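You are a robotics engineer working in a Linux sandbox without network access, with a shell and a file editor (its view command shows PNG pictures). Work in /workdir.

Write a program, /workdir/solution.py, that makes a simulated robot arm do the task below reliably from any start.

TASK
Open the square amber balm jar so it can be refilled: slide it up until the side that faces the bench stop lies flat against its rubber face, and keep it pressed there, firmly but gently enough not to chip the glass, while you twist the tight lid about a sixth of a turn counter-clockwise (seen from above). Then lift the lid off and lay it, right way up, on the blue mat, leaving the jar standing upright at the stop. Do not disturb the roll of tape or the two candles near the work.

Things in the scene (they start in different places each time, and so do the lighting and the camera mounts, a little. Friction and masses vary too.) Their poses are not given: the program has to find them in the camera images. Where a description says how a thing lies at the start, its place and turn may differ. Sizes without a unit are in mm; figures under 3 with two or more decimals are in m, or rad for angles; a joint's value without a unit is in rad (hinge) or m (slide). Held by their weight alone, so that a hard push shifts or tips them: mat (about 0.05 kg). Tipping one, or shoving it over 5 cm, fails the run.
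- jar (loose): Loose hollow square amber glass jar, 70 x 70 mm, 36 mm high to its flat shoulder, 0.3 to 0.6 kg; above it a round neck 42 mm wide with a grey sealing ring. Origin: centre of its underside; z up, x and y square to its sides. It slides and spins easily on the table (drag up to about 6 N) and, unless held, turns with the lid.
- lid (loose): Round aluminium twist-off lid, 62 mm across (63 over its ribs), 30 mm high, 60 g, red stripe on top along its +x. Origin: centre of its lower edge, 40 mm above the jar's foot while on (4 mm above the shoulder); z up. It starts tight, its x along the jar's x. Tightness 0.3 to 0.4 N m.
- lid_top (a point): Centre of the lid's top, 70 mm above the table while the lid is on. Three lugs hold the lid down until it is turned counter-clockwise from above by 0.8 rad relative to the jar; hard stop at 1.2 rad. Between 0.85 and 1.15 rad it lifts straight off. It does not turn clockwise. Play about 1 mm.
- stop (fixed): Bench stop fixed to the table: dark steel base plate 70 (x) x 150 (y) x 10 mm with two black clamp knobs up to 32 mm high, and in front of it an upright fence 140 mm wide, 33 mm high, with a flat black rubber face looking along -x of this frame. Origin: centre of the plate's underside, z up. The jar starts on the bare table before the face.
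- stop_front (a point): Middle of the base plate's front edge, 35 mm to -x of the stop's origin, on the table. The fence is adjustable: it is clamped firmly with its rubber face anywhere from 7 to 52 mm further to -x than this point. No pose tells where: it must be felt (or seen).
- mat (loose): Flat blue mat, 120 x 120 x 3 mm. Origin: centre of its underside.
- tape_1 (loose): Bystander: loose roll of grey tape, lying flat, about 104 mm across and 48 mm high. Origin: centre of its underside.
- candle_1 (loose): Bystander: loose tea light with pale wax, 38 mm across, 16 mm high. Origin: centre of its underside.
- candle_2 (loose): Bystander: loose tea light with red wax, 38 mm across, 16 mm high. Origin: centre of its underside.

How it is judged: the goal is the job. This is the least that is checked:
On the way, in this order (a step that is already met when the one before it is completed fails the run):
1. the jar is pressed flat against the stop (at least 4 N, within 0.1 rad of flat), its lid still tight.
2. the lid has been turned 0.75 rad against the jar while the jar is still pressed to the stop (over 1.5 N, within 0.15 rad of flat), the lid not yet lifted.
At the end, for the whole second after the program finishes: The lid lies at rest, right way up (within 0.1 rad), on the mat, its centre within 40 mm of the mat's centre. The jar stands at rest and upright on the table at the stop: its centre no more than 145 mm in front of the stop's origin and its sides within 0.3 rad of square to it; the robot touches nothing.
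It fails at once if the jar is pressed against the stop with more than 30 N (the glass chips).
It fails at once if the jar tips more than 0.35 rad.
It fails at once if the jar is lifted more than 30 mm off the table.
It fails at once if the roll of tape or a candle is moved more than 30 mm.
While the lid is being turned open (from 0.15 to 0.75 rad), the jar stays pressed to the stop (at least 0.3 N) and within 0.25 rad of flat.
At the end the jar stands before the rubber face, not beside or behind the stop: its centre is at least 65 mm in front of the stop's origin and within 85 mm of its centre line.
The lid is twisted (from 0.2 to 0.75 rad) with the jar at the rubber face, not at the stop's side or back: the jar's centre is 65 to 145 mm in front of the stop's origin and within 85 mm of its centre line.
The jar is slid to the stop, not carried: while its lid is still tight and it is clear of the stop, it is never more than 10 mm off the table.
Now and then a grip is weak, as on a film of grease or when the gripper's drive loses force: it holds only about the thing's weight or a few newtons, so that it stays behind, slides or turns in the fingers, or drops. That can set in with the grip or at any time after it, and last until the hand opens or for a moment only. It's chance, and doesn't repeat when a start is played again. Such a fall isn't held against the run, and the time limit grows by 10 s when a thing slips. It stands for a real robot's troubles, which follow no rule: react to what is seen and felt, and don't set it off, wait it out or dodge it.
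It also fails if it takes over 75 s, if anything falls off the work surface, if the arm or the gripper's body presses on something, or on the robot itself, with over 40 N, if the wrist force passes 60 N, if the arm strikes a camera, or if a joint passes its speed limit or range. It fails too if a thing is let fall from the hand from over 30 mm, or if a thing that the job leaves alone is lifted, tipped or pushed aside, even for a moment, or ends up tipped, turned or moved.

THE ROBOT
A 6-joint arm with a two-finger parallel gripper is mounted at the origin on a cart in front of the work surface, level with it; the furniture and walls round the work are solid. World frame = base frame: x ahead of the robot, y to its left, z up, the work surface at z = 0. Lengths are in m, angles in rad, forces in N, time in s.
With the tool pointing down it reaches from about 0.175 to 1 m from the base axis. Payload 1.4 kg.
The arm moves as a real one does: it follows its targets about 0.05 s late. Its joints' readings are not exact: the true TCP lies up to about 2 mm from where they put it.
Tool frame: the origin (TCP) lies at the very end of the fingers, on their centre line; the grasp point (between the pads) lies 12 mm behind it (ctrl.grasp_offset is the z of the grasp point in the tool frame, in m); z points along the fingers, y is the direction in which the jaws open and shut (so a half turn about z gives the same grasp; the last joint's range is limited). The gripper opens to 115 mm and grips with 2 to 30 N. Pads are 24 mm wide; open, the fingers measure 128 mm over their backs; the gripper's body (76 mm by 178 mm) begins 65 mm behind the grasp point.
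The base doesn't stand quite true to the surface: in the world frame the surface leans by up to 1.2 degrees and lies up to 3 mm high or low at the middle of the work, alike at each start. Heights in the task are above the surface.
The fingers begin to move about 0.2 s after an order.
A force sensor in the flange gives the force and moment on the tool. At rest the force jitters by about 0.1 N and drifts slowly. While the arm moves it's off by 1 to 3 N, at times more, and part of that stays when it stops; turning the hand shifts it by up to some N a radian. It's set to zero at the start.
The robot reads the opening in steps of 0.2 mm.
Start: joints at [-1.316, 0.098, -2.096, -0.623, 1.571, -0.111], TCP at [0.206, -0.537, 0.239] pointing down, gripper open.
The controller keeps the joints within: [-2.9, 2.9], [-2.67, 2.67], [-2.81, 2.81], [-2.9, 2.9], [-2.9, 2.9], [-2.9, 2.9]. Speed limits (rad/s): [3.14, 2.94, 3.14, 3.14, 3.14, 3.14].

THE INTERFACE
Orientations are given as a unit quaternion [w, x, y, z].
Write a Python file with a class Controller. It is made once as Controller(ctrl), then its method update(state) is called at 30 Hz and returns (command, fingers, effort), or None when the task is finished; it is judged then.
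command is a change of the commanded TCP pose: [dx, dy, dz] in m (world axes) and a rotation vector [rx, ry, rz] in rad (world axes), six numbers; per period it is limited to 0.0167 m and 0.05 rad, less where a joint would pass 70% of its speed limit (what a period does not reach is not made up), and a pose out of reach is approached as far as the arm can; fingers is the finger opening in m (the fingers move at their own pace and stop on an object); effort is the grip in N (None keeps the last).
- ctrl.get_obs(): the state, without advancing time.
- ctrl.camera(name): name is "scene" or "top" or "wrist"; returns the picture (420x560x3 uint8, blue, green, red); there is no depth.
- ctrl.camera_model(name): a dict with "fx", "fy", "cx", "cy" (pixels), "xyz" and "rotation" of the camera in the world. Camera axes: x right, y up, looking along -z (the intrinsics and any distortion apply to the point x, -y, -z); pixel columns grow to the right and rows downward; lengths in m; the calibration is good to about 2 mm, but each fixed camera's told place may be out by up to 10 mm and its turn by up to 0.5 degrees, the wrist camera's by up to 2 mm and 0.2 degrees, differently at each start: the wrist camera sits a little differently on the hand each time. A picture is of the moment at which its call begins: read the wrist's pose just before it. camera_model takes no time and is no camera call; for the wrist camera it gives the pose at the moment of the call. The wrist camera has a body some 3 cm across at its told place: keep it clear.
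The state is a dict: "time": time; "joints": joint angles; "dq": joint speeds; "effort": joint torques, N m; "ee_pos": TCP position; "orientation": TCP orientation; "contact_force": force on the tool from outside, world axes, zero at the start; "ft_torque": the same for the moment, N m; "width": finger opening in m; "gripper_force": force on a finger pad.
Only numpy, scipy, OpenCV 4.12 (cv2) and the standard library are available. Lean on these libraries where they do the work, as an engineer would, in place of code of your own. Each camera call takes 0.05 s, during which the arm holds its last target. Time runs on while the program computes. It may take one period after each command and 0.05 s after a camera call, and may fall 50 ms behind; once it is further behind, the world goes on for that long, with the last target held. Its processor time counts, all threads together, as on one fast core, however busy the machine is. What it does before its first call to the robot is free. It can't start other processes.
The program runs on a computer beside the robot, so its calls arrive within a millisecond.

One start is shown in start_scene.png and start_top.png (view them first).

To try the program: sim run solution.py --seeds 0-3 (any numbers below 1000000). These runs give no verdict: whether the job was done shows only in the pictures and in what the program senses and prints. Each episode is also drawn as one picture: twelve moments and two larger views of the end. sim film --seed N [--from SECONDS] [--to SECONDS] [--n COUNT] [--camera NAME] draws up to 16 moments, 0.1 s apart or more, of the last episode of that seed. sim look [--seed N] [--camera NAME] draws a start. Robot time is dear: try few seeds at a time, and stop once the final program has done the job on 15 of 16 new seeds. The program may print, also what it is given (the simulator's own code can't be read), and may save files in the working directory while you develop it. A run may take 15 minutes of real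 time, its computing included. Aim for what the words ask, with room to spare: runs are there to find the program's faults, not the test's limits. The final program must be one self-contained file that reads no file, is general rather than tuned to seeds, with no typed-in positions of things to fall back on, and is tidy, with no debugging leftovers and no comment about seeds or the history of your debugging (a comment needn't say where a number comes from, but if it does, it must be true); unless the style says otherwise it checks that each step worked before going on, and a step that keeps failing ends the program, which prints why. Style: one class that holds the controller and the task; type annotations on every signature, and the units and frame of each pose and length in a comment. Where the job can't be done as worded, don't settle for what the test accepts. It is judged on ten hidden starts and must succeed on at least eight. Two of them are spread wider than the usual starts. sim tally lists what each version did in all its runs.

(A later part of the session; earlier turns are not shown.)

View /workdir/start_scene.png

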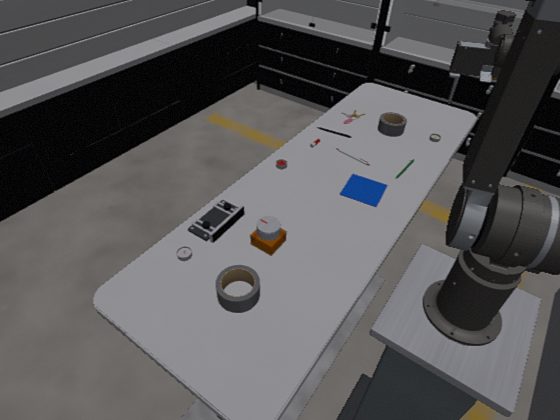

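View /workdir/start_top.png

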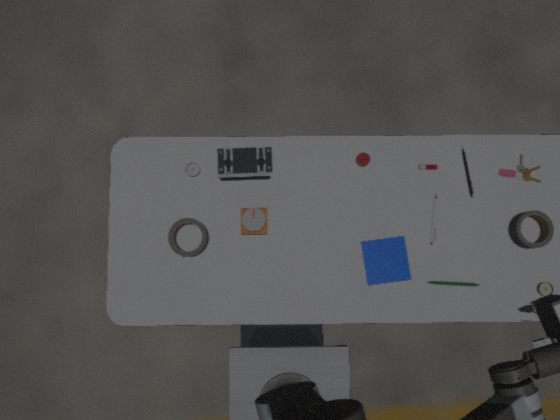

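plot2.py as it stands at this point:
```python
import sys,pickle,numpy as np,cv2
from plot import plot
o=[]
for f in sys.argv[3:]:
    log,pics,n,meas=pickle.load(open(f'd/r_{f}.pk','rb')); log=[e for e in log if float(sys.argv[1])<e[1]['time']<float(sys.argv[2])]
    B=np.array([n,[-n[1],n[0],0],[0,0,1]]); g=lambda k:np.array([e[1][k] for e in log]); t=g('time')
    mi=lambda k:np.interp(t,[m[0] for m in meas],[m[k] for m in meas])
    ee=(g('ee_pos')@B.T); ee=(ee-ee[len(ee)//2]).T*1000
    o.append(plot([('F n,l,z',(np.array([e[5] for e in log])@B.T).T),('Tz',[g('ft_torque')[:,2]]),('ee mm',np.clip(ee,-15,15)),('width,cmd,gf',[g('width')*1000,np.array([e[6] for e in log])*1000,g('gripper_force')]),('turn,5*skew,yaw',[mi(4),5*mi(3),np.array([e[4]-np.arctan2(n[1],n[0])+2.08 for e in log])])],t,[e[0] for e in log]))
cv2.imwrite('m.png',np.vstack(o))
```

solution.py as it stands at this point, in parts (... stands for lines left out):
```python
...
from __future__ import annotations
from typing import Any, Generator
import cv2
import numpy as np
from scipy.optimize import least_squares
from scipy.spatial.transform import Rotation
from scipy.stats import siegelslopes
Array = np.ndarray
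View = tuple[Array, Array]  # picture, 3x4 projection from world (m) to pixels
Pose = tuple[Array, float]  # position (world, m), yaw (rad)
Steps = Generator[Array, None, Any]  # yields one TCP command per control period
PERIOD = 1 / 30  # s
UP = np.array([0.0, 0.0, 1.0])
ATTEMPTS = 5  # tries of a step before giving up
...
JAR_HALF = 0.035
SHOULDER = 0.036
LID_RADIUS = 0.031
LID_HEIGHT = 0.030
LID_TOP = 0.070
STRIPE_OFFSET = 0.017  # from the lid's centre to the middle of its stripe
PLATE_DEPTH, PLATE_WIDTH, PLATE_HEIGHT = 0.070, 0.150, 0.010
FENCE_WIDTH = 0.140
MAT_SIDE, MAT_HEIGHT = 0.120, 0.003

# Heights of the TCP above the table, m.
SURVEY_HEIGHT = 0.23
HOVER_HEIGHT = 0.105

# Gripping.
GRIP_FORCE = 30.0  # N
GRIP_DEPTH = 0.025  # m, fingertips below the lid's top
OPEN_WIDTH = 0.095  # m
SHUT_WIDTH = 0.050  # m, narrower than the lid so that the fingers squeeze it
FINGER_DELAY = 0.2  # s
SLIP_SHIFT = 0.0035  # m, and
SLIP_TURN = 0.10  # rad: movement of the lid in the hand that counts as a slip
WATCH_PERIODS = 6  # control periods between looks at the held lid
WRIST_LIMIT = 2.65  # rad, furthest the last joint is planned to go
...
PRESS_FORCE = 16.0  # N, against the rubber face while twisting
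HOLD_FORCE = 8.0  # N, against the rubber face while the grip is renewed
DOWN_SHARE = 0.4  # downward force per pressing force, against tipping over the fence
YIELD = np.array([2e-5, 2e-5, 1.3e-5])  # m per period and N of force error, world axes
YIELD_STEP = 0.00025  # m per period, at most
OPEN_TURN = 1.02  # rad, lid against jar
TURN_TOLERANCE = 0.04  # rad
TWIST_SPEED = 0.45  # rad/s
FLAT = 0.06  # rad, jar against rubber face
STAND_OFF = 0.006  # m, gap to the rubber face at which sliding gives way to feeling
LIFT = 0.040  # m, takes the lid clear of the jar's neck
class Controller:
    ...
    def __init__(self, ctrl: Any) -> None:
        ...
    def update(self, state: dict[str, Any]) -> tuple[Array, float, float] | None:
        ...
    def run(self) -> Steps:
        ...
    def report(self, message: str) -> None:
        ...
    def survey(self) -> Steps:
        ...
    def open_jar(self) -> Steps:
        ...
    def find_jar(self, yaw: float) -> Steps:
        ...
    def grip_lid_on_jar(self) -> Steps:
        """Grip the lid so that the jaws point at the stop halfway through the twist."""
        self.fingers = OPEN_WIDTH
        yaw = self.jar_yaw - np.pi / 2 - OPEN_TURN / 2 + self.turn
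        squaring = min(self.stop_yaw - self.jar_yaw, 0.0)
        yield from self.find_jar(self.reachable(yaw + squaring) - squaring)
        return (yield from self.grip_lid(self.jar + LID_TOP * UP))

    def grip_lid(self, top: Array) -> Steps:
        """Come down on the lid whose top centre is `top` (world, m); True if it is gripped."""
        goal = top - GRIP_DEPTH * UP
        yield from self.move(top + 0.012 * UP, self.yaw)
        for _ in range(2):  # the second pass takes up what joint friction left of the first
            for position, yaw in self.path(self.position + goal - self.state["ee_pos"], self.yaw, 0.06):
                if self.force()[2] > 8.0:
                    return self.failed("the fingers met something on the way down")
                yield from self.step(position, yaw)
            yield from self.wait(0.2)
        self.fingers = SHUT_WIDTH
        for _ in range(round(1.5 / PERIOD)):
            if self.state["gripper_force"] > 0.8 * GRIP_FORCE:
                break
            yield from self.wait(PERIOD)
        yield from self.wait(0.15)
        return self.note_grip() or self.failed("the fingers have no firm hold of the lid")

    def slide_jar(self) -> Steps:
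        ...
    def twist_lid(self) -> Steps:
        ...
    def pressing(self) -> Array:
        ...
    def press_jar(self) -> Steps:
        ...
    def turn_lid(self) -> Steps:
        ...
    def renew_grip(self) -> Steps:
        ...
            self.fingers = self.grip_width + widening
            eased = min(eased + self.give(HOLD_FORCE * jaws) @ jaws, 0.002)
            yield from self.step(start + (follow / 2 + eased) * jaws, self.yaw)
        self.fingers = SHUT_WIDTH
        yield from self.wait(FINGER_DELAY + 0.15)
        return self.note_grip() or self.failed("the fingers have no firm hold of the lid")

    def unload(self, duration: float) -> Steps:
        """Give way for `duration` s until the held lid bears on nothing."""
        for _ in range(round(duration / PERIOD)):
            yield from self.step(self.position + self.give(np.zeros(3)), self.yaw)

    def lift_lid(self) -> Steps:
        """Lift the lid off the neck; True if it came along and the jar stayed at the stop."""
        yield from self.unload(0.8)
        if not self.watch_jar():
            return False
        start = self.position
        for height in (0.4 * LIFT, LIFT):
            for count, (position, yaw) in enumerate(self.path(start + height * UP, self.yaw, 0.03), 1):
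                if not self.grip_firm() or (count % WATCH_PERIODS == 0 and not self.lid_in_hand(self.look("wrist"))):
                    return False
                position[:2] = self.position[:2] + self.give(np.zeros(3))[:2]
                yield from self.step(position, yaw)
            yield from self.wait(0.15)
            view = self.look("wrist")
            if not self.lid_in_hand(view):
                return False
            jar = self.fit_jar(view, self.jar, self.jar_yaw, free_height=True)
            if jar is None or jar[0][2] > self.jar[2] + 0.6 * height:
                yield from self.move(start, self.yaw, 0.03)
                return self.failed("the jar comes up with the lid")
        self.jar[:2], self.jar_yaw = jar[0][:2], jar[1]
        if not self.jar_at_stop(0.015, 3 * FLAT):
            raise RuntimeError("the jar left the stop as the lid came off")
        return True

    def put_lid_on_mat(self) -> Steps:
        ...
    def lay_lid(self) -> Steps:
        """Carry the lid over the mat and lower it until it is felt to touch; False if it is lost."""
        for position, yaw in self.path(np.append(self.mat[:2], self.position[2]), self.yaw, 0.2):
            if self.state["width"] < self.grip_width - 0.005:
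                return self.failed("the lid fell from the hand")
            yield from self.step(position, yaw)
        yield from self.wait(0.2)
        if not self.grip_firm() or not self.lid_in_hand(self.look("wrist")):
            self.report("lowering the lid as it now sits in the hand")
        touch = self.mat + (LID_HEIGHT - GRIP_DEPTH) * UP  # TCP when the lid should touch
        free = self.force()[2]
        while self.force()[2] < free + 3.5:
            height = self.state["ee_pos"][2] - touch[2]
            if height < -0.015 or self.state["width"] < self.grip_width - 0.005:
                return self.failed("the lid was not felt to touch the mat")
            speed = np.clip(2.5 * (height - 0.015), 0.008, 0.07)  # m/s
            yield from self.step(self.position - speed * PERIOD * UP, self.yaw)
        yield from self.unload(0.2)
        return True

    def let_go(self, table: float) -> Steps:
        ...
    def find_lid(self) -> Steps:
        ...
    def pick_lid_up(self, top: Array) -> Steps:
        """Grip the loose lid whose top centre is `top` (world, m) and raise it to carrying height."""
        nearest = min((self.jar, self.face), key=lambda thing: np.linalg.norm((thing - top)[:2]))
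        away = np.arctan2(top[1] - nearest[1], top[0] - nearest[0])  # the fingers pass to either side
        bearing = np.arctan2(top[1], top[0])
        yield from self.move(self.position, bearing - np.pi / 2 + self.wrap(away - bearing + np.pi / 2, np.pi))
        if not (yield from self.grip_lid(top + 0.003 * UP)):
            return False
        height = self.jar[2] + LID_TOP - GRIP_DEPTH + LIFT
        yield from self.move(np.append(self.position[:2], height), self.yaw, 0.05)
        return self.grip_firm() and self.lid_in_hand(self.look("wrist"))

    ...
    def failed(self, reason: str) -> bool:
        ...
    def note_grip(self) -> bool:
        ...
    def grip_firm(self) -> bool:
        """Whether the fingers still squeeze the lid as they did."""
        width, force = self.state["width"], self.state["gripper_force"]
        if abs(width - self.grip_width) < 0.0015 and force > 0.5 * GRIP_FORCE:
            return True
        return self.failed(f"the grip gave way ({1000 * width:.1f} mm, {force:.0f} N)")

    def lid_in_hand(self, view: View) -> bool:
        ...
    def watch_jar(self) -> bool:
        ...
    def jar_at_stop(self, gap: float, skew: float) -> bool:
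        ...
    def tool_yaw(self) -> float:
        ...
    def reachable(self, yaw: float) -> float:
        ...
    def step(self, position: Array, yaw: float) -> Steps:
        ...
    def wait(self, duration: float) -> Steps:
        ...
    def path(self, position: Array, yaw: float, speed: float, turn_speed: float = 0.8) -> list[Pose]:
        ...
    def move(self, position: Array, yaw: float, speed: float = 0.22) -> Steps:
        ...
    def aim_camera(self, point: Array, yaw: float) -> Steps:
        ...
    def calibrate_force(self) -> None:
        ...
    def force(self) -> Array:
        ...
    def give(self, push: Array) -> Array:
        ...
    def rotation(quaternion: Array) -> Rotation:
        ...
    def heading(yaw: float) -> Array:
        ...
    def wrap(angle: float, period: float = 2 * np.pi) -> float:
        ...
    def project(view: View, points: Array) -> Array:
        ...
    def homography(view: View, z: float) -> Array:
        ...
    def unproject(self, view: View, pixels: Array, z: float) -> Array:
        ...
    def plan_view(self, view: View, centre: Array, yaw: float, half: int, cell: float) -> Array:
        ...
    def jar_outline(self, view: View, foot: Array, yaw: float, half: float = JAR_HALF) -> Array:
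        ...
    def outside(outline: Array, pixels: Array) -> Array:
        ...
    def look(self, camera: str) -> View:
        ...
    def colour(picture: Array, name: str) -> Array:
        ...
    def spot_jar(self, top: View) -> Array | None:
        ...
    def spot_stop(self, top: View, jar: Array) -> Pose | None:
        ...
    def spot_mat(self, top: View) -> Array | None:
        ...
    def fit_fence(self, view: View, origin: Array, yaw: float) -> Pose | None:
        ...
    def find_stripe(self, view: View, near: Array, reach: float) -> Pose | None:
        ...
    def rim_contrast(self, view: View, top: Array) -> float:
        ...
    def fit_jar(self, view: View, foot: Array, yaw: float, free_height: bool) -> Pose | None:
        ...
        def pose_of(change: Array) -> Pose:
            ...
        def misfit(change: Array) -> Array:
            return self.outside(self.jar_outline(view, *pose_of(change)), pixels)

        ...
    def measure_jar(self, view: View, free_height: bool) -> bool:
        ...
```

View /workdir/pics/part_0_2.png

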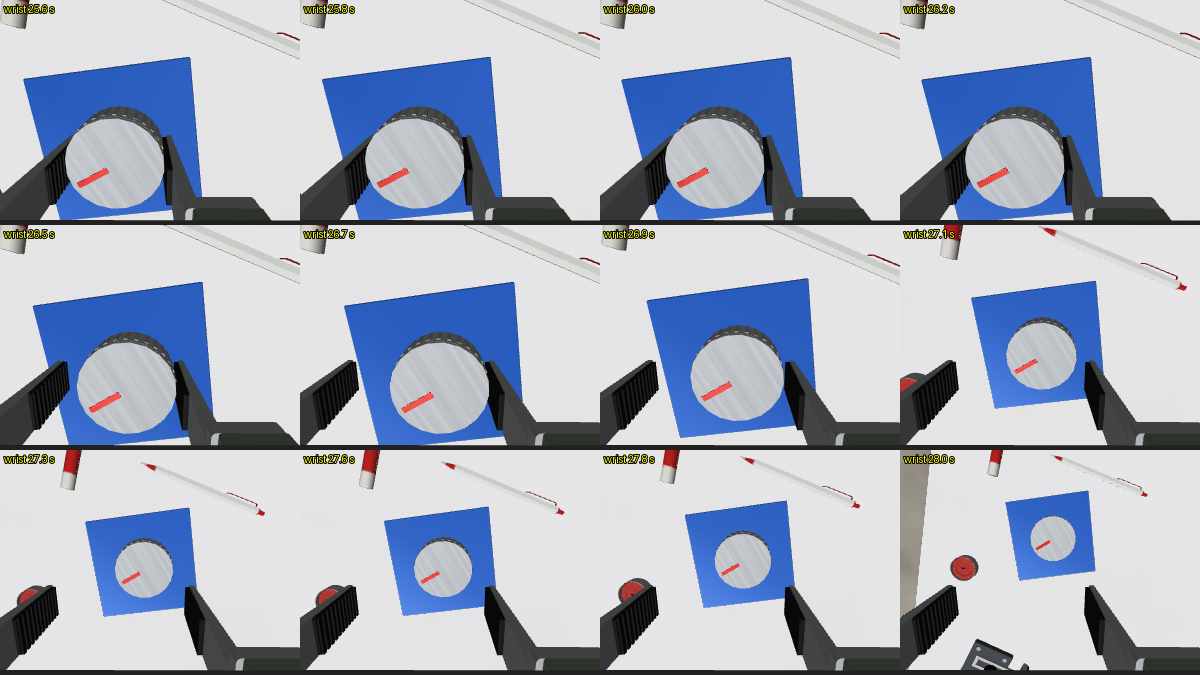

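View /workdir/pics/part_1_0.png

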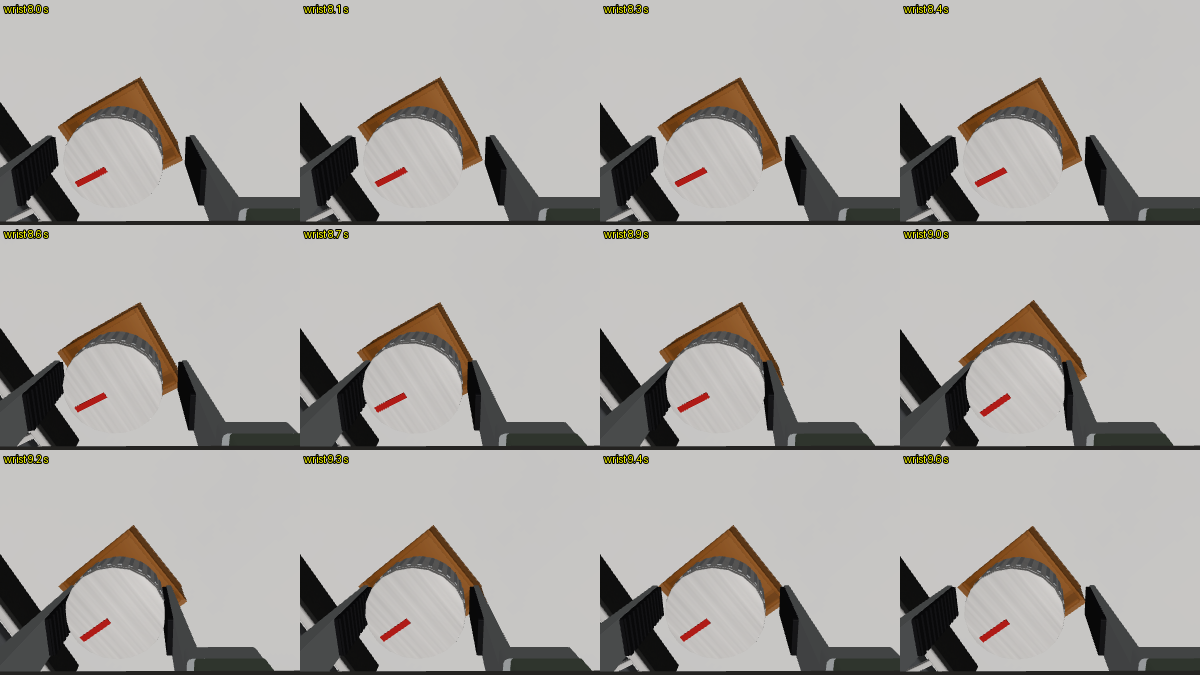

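```bash
cd /workdir; python3 - <<'E'
s=open('solution.py').read()
def rep(a,b):
    global s
    assert s.count(a)==1,(a,s.count(a)); s=s.replace(a,b)
rep("return self.outside(self.jar_outline(view, *pose_of(change)), pixels)","return self.outside(self.jar_outline(view, *pose_of(change)), pixels) + EDGE_INSET")
rep("\n# Heights of the TCP","EDGE_INSET = 1.0  # pixels by which the amber mask's border lies inside the jar's outline\n\n# Heights of the TCP")
rep("GRIP_DEPTH = 0.025","GRIP_DEPTH = 0.023")
rep("GRIP_FORCE = 30.0  # N\n","GRIP_FORCE = 30.0  # N\nFIRM_FORCE = 12.0  # N, the least that counts as a grip\n")
rep("> 0.8 * GRIP_FORCE","> FIRM_FORCE"); rep("> 0.5 * GRIP_FORCE","> FIRM_FORCE")
rep("self.yaw, 0.06):","self.yaw, 0.04):")
rep('''    def unload(self, duration: float) -> Steps:
        """Give way for `duration` s until the held lid bears on nothing."""
        for _ in range(round(duration / PERIOD)):
''','''    def unload(self, duration: float) -> Steps:
        """Give way, for at most `duration` s, until the held lid bears on next to nothing."""
        for _ in range(round(duration / PERIOD)):
            if np.linalg.norm(self.force()) < 1.5:
                return
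''')
rep("self.unload(0.8)","self.unload(1.6)"); rep("self.unload(0.2)","self.unload(0.5)")
rep("0.008, 0.07","0.01, 0.07")
open('solution.py','w').write(s)
E
cat > hook_a.py <<'E'
def hook(s,r):
    # weak drive in mid twist, until the hand opens; later a drop in transit
    d=s.__dict__
    if s.tag()=='turn_lid' and s.turn>0.3 and 'weak' not in d: d['weak']=True; print('inject weak',s.state['time'])
    if d.get('weak') and r[1]>0.066: d['weak']=False
    if d.get('weak'): return r[0],r[1],3.0
    if s.tag()=='lay_lid' and 'drop' not in d and np.linalg.norm((s.position-s.jar)[:2])>0.01: d['drop']=s.state['time']; print('inject drop',s.state['time'])
    if 0<=s.state['time']-d.get('drop',-9)<0.2: return r[0],0.07,r[2]
    return r
Controller.hook=hook
E
cat solution.py dev_tail.py hook_a.py > dev.py; sim run dev.py --seeds 3-4
```

```text
seed 3: ran (32.35 s, 0.1 s of it while the program computed)
  peaks (forces smoothed over 0.04 s; joint_speed as a share of its limit): {'wrist_N': 23.11, 'joint_speed': 0.46}
  printed:
    id 480_48
    inject weak 15.5
     15.6 s  the grip gave way (62.3 mm, 3 N)
     15.6 s  renewing the grip with the jar kept pressed
     23.0 s  the lid is turned 1.00 rad
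    inject drop 26.8
     27.4 s  the lid fell from the hand
     31.0 s  giving up: the lid is not to be seen right way up
    press max 20.1 twist min 4.9 skew max 0.004 end gap -0.4 skew -0.000 z 0.0012 q6max 2.03
seed 4: ran (42.41 s, 0.09 s of it while the program computed)
  peaks (forces smoothed over 0.04 s; joint_speed as a share of its limit): {'wrist_N': 55.14, 'joint_speed': 0.4}
  printed:
    id 470_18
      9.2 s  the lid slipped in the fingers
    inject weak 19.575
     19.7 s  the grip gave way (61.8 mm, 3 N)
     19.7 s  renewing the grip with the jar kept pressed
     26.8 s  the lid is turned 0.98 rad
    inject drop 30.6917
     31.3 s  the lid fell from the hand
    lid-mat [0.062  0.2019 0.0217] lid-wristmat None
     34.1 s  the lid is not on the middle of the mat: picking it up again
     36.1 s  the fingers met something on the way down
     41.1 s  giving up: the lid is not to be seen right way up
    press max 60.0 twist min 5.4 skew max 0.003 end gap -0.7 skew 0.004 z -0.0009 q6max 2.22
seed 3 drawn, picture: /workdir/pics/film_12_3.png
seed 4 drawn, picture: /workdir/pics/film_12_4.png
2 run
```

```bash
cd /workdir; python3 plot2.py 13 40 480_48 470_18; sim film --seed 3 --from 26.9 --to 28.4 --n 12 --camera wrist; sim film --seed 4 --from 30.9 --to 37 --n 16 --camera wrist
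```

View /workdir/m.png

View /workdir/pics/film_12_3.png

View /workdir/pics/part_3_4.png

```text
picture: /workdir/pics/part_2_3.png
picture: /workdir/pics/part_3_4.png
```

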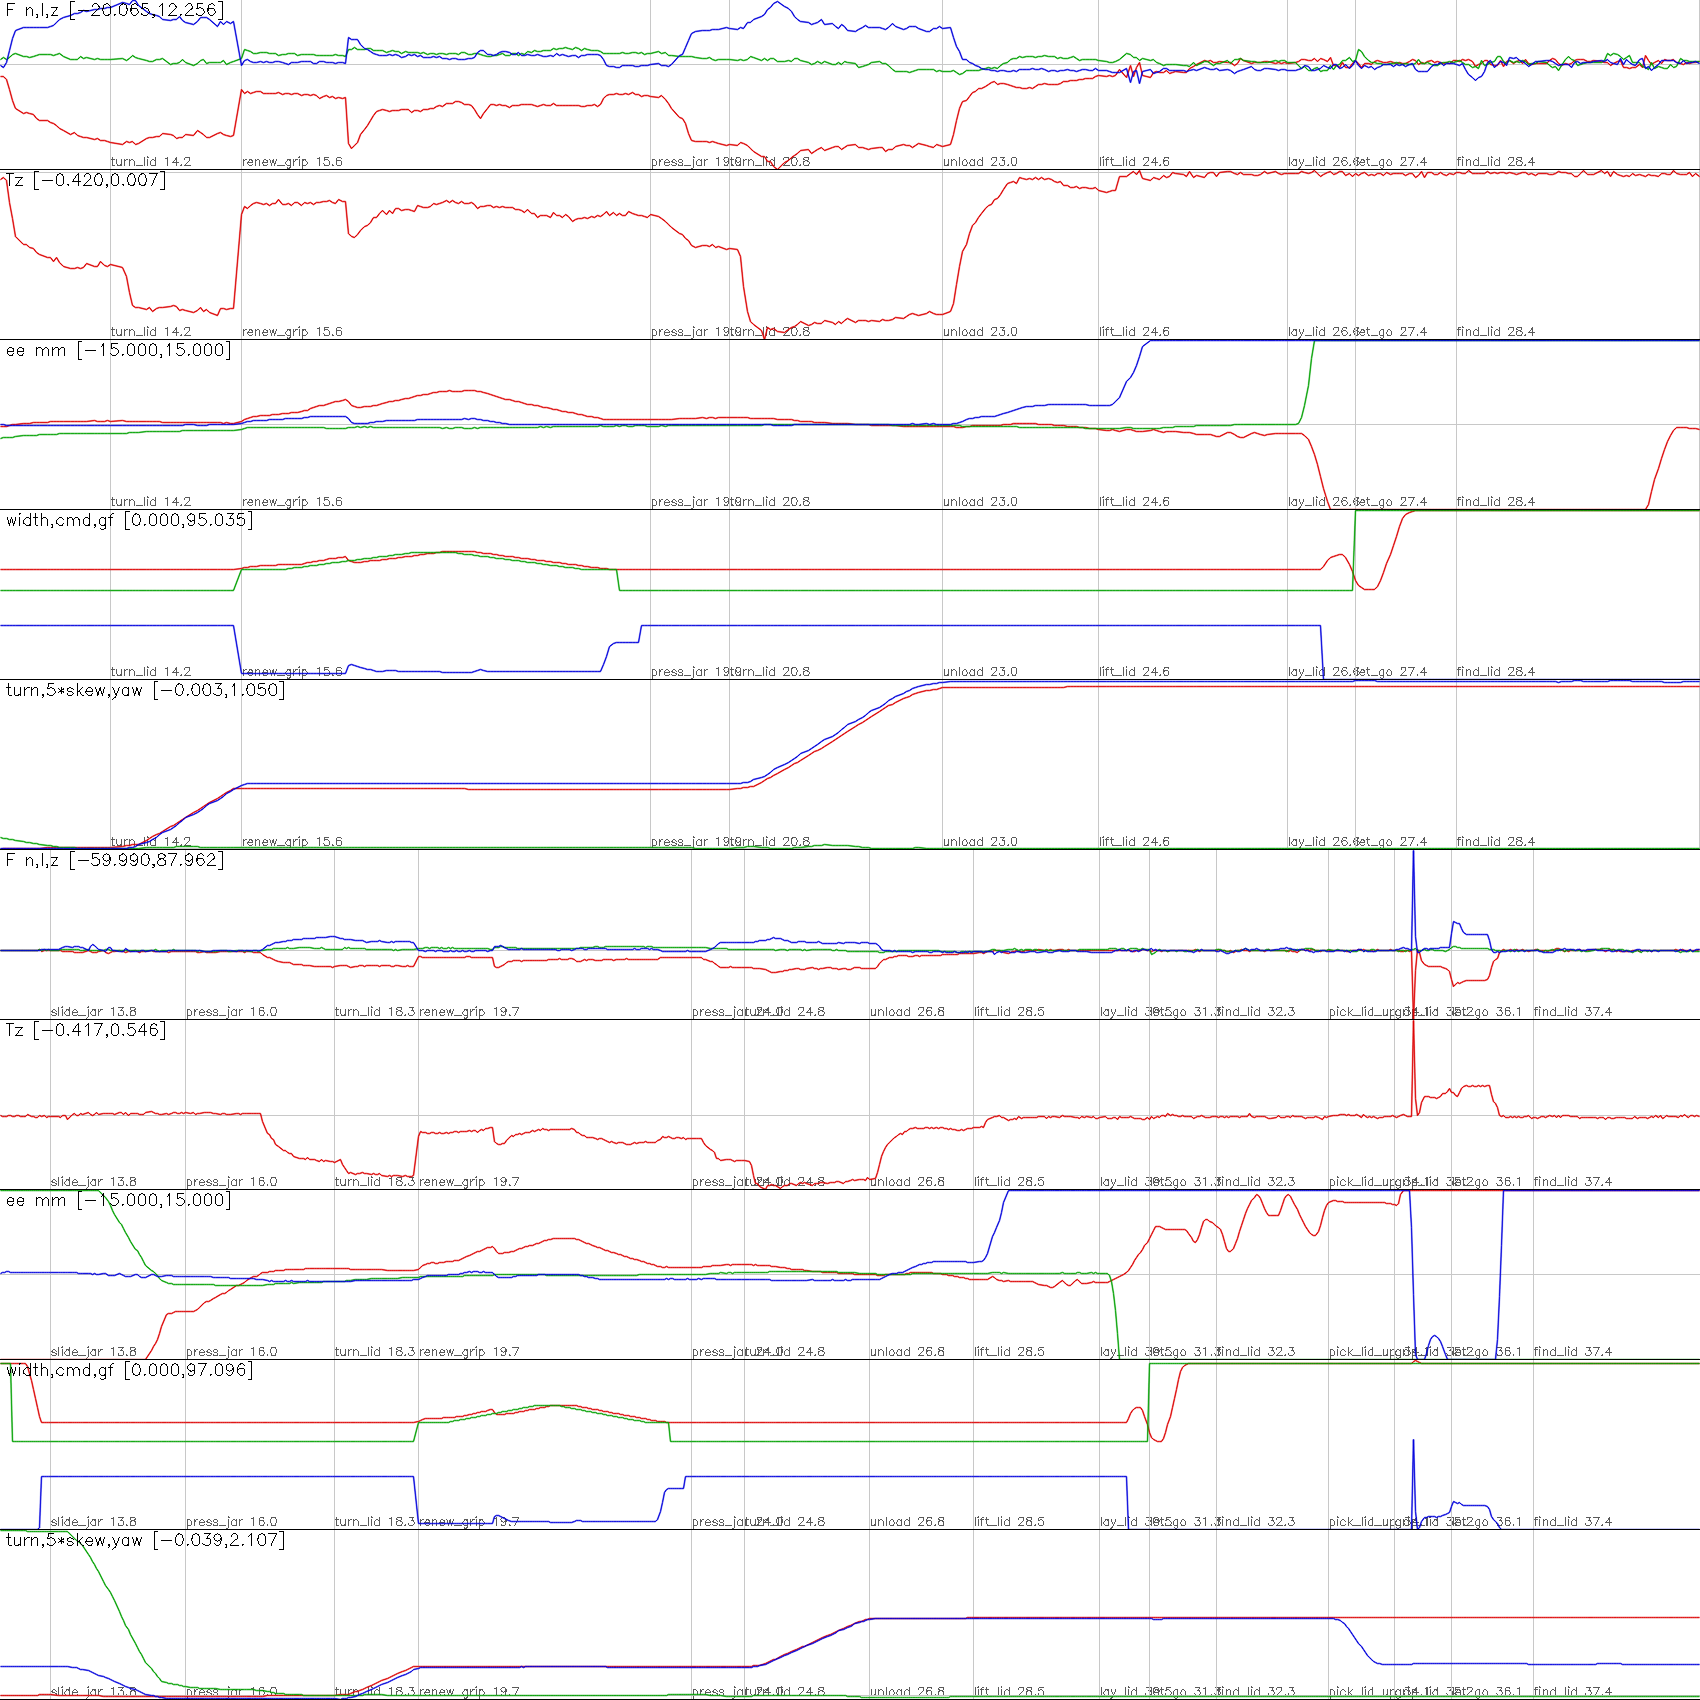

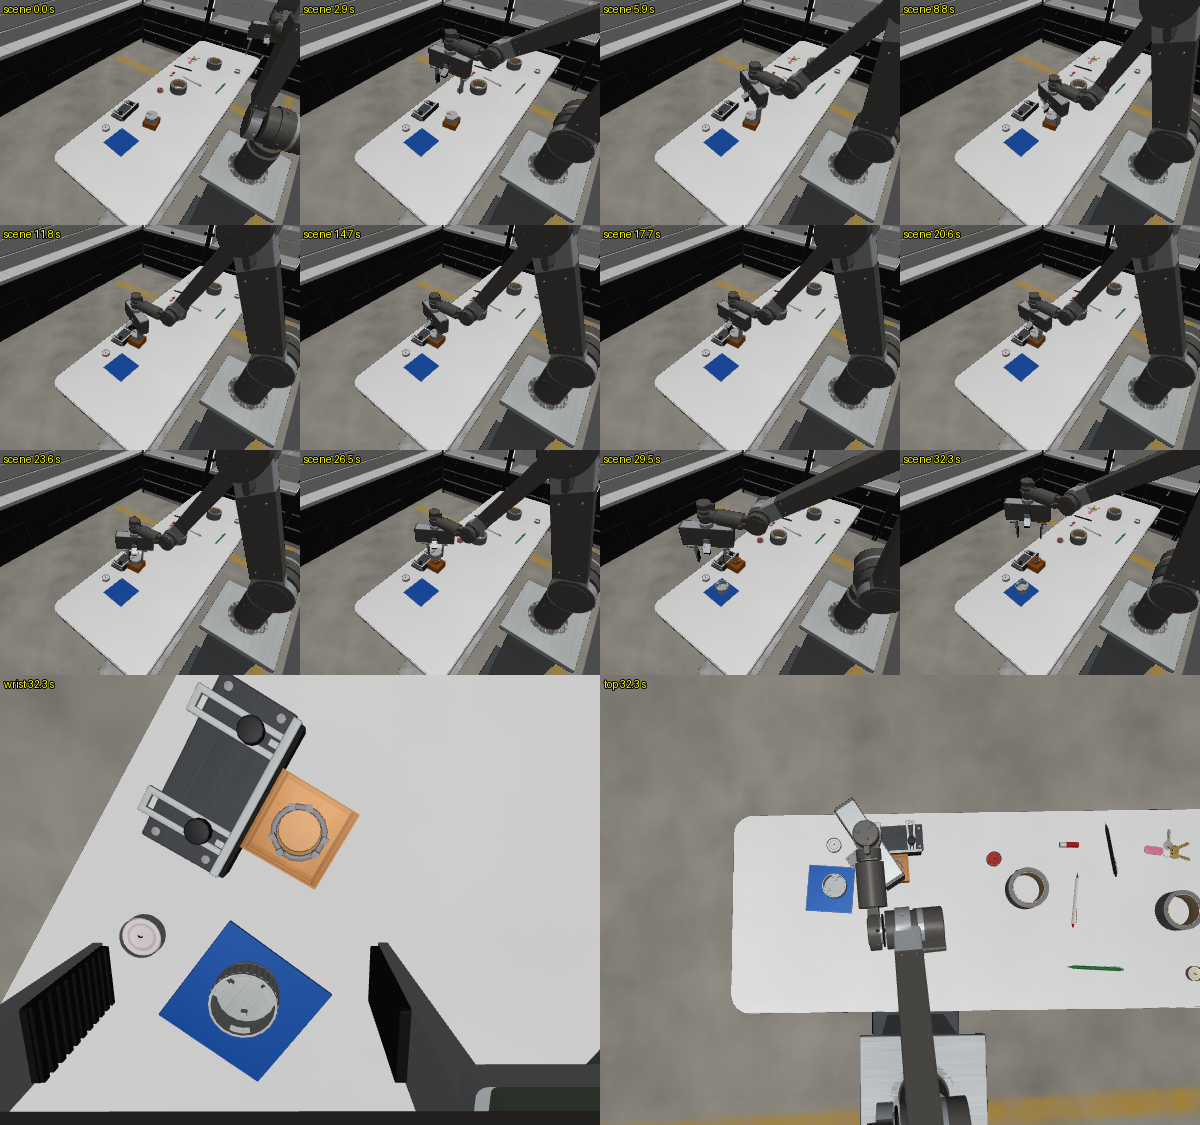

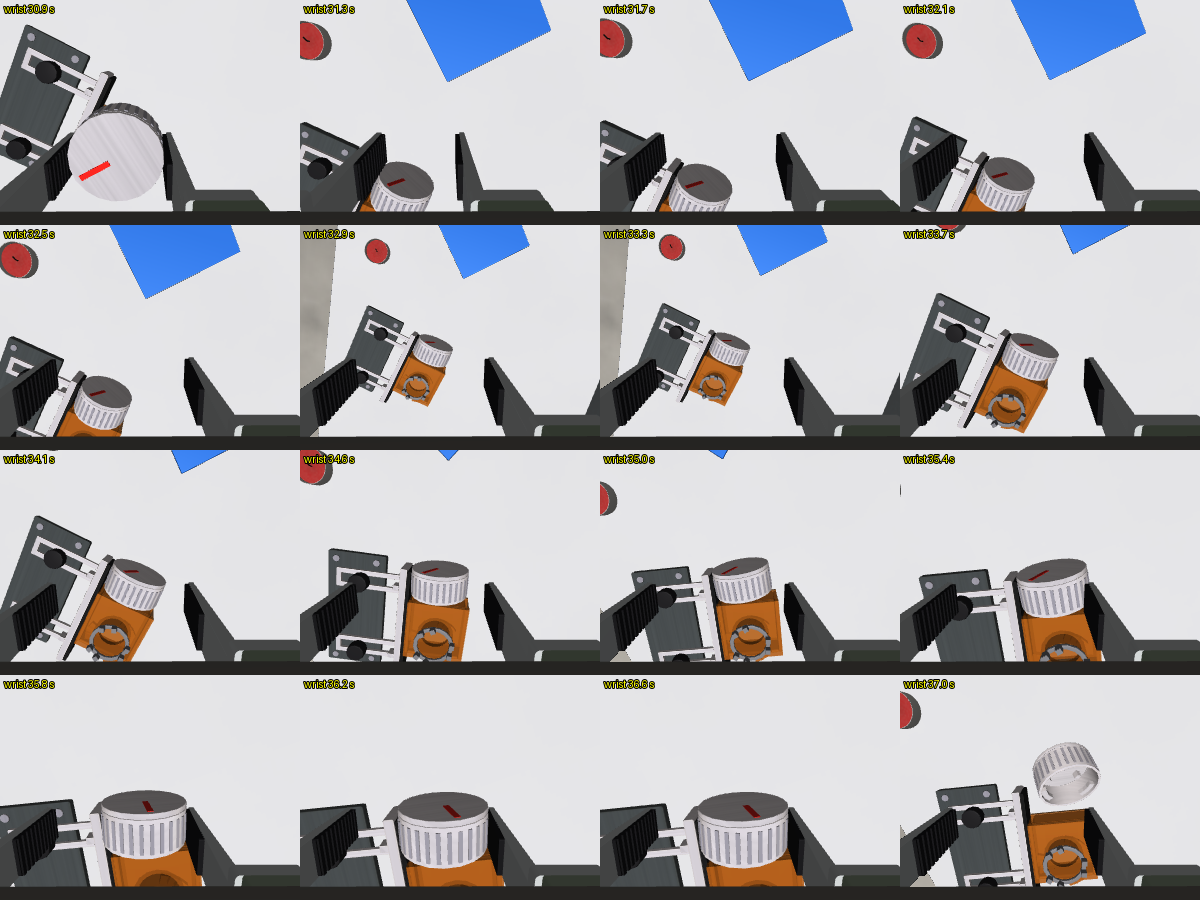

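```bash
cd /workdir; python3 - <<'E'
s=open('solution.py').read()
def rep(a,b):
    global s
    assert s.count(a)==1,(a,s.count(a)); s=s.replace(a,b)
rep("self.grip_lid(self.jar + LID_TOP * UP))","self.grip_lid(self.jar + LID_TOP * UP, 0.035))")
rep('''def grip_lid(self, top: Array) -> Steps:
        """Come down on the lid whose top centre is `top` (world, m); True if it is gripped."""''','''def grip_lid(self, top: Array, speed: float) -> Steps:
        """Come down at `speed` m/s on the lid with its top centre at `top` (world, m); True if it is gripped."""''')
rep("self.move(top + 0.012 * UP, self.yaw)","self.move(np.append(top[:2], self.jar[2] + LID_TOP + 0.012), self.yaw)")
rep("self.yaw, 0.04):","self.yaw, speed):")
rep("self.grip_lid(top + 0.003 * UP)","self.grip_lid(top + 0.003 * UP, 0.014)")
rep("self.force()[2] > 8.0","self.force()[2] > 6.0")
open('solution.py','w').write(s)
E
cat solution.py dev_tail.py > dev.py; sim run dev.py --seeds 5-12 | grep -v drawn; python3 -c "
import pickle,numpy as np
np.set_printoptions(precision=4,suppress=True,linewidth=200)
log,pics,n,meas=pickle.load(open('d/r_470_18.pk','rb'))
for e in log:
  if 8.9<e[1]['time']<9.6: print(round(e[1]['time'],2),e[0],e[1]['ee_pos'],e[5].round(1),round(e[1]['width'],4),round(e[1]['gripper_force'],1))
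for m in meas[:5]: print(m)
"
```

```text
seed 5: ran (40.63 s, 0.18 s of it while the program computed)
  peaks (forces smoothed over 0.04 s; joint_speed as a share of its limit): {'wrist_N': 19.07, 'joint_speed': 0.46}
  printed:
    id 468_66
     11.2 s  the grip gave way (61.1 mm, 8 N)
     16.0 s  the grip gave way (61.1 mm, 5 N)
     27.2 s  the lid is turned 1.00 rad
    lid-mat [-0.0013 -0.0014  0.0277] lid-wristmat [-0.0031 -0.002 ]
     39.2 s  done: the jar is open at the stop and its lid lies on the mat
    press max 15.3 twist min 12.3 skew max 0.004 end gap -1.2 skew 0.009 z -0.0008 q6max 2.55
seed 6: ran (30.14 s, 0.11 s of it while the program computed)
  peaks (forces smoothed over 0.04 s; joint_speed as a share of its limit): {'wrist_N': 18.36, 'joint_speed': 0.43}
  printed:
    id 450_16
     17.2 s  the lid is turned 1.00 rad
    lid-mat [-0.0011 -0.0015  0.0272] lid-wristmat [ 0.0006 -0.0043]
     28.8 s  done: the jar is open at the stop and its lid lies on the mat
    press max 17.4 twist min 13.9 skew max 0.003 end gap 0.2 skew -0.000 z 0.0026 q6max 2.05
seed 7: ran (30.98 s, 0.15 s of it while the program computed)
  peaks (forces smoothed over 0.04 s; joint_speed as a share of its limit): {'wrist_N': 19.21, 'joint_speed': 0.41}
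  printed:
    id 410_158
     18.0 s  the lid is turned 1.00 rad
    lid-mat [-0.0009 -0.001   0.027 ] lid-wristmat [-0.0023  0.0012]
     29.6 s  done: the jar is open at the stop and its lid lies on the mat
    press max 16.8 twist min 13.0 skew max 0.003 end gap 0.5 skew 0.003 z 0.0032 q6max 2.50
seed 8: ran (31.38 s, 0.1 s of it while the program computed)
  peaks (forces smoothed over 0.04 s; joint_speed as a share of its limit): {'wrist_N': 19.14, 'joint_speed': 0.48}
  printed:
    id 420_46
     17.9 s  the lid is turned 1.00 rad
    lid-mat [-0.0001 -0.0013  0.0245] lid-wristmat [ 0.0014 -0.0019]
     30.0 s  done: the jar is open at the stop and its lid lies on the mat
    press max 17.7 twist min 14.1 skew max 0.005 end gap 0.3 skew 0.008 z 0.0025 q6max 2.17
seed 9: ran (30.89 s, 0.11 s of it while the program computed)
  peaks (forces smoothed over 0.04 s; joint_speed as a share of its limit): {'wrist_N': 18.46, 'joint_speed': 0.42}
  printed:
    id 482_46
     17.7 s  the lid is turned 1.00 rad
    lid-mat [-0.0008 -0.0027  0.0301] lid-wristmat [-0.0036 -0.0031]
     29.5 s  done: the jar is open at the stop and its lid lies on the mat
    press max 17.2 twist min 13.6 skew max 0.005 end gap 0.7 skew 0.009 z 0.0013 q6max 2.21
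seed 10: ran (32.32 s, 0.17 s of it while the program computed)
  peaks (forces smoothed over 0.04 s; joint_speed as a share of its limit): {'wrist_N': 18.99, 'joint_speed': 0.4}
  printed:
    id 414_104
     18.3 s  the lid is turned 1.00 rad
    lid-mat [ 0.0006 -0.0003  0.0262] lid-wristmat [-0.0021 -0.0014]
     30.9 s  done: the jar is open at the stop and its lid lies on the mat
    press max 18.1 twist min 14.0 skew max 0.004 end gap 0.9 skew 0.007 z 0.0017 q6max 2.44
seed 11: ran (31.32 s, 0.09 s of it while the program computed)
  peaks (forces smoothed over 0.04 s; joint_speed as a share of its limit): {'wrist_N': 19.45, 'joint_speed': 0.45}
  printed:
    id 428_68
     17.9 s  the lid is turned 1.00 rad
    lid-mat [-0.0024 -0.0022  0.032 ] lid-wristmat [-0.0012  0.0002]
     30.0 s  done: the jar is open at the stop and its lid lies on the mat
    press max 17.7 twist min 13.3 skew max 0.005 end gap 0.0 skew 0.002 z 0.0006 q6max 2.40
seed 12: ran (32.08 s, 0.1 s of it while the program computed)
  peaks (forces smoothed over 0.04 s; joint_speed as a share of its limit): {'wrist_N': 17.93, 'joint_speed': 0.4}
  printed:
    id 350_242
     17.8 s  the lid is turned 1.00 rad
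    lid-mat [-0.0006 -0.0012  0.0248] lid-wristmat [-0.0026 -0.003 ]
     30.7 s  done: the jar is open at the stop and its lid lies on the mat
    press max 16.4 twist min 13.3 skew max 0.002 end gap 0.9 skew 0.002 z 0.0049 q6max 2.63
8 run
8.93 grip_lid [0.4748 0.0123 0.0468] [ 0.1 -0.1 -0. ] 0.0852 0.0
8.96 grip_lid [0.4748 0.0123 0.0468] [ 0.3 -0.2 -0. ] 0.0804 0.0
8.99 grip_lid [0.4748 0.0123 0.0468] [ 0.1 -0.  -0.1] 0.0751 0.0
9.03 grip_lid [0.4748 0.0122 0.0468] [ 0.   0.1 -0.2] 0.0701 0.0
9.06 grip_lid [0.4748 0.0122 0.0468] [ 1.  -0.6 -0. ] 0.0648 0.6
9.09 grip_lid [0.4749 0.0121 0.0469] [ 0.6 -0.2  0.5] 0.0614 30.0
9.12 grip_lid [0.4749 0.0121 0.0468] [ 0.4 -0.2  0.5] 0.0614 30.0
9.16 grip_lid [0.4749 0.0121 0.0468] [0.1 0.1 0.4] 0.0614 30.0
9.19 grip_lid [0.4749 0.0121 0.0468] [ 0.1 -0.1  0.4] 0.0614 30.0
9.22 let_go [0.4749 0.0121 0.0468] [ 0.4 -0.2  0.8] 0.0614 30.0
9.36 let_go [0.4748 0.0122 0.0467] [ 0.2 -0.2 -0.5] 0.0609 5.0
9.39 let_go [0.4748 0.0121 0.0467] [ 0.1 -0.4 -0.5] 0.0609 4.8
9.43 let_go [0.4747 0.0121 0.0467] [ 0.1 -0.1 -0.5] 0.0609 4.8
9.46 let_go [0.4747 0.0121 0.0467] [-0.2 -0.4 -0.6] 0.0609 4.8
9.49 let_go [0.4747 0.0122 0.0467] [ 0.  -0.1 -0.6] 0.0609 4.8
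9.53 let_go [0.4748 0.0121 0.0467] [ 0.1 -0.4 -0.6] 0.0609 4.8
9.56 let_go [0.4748 0.0121 0.0467] [-0.2 -0.3  0.1] 0.0627 0.0
9.59 let_go [0.4748 0.0121 0.0467] [-0.3 -0.4 -0. ] 0.0662 0.0
(4.2917, True, array([ 0.475 ,  0.0117, -0.0009]), np.float64(0.26064117501113904), np.float64(-0.0028169503805028917), np.float64(0.07275307305158875))
(6.475, True, array([ 0.4744,  0.0122, -0.0008]), np.float64(0.26060898710440616), np.float64(-0.0021616185580004554), np.float64(0.07343700987255057))
(9.225, True, array([ 0.4728,  0.0124, -0.0008]), np.float64(0.35402246610074695), np.float64(0.025510069149056402), np.float64(0.07498724614208103))
(11.0583, True, array([ 0.4728,  0.0128, -0.0009]), np.float64(0.4331823124901879), np.float64(-0.02643698915428594), np.float64(0.07511928523537974))
(13.8083, True, array([ 0.4713,  0.0124, -0.0009]), np.float64(0.4164287044432218), np.float64(0.015032927316181333), np.float64(0.07643112970555727))
```

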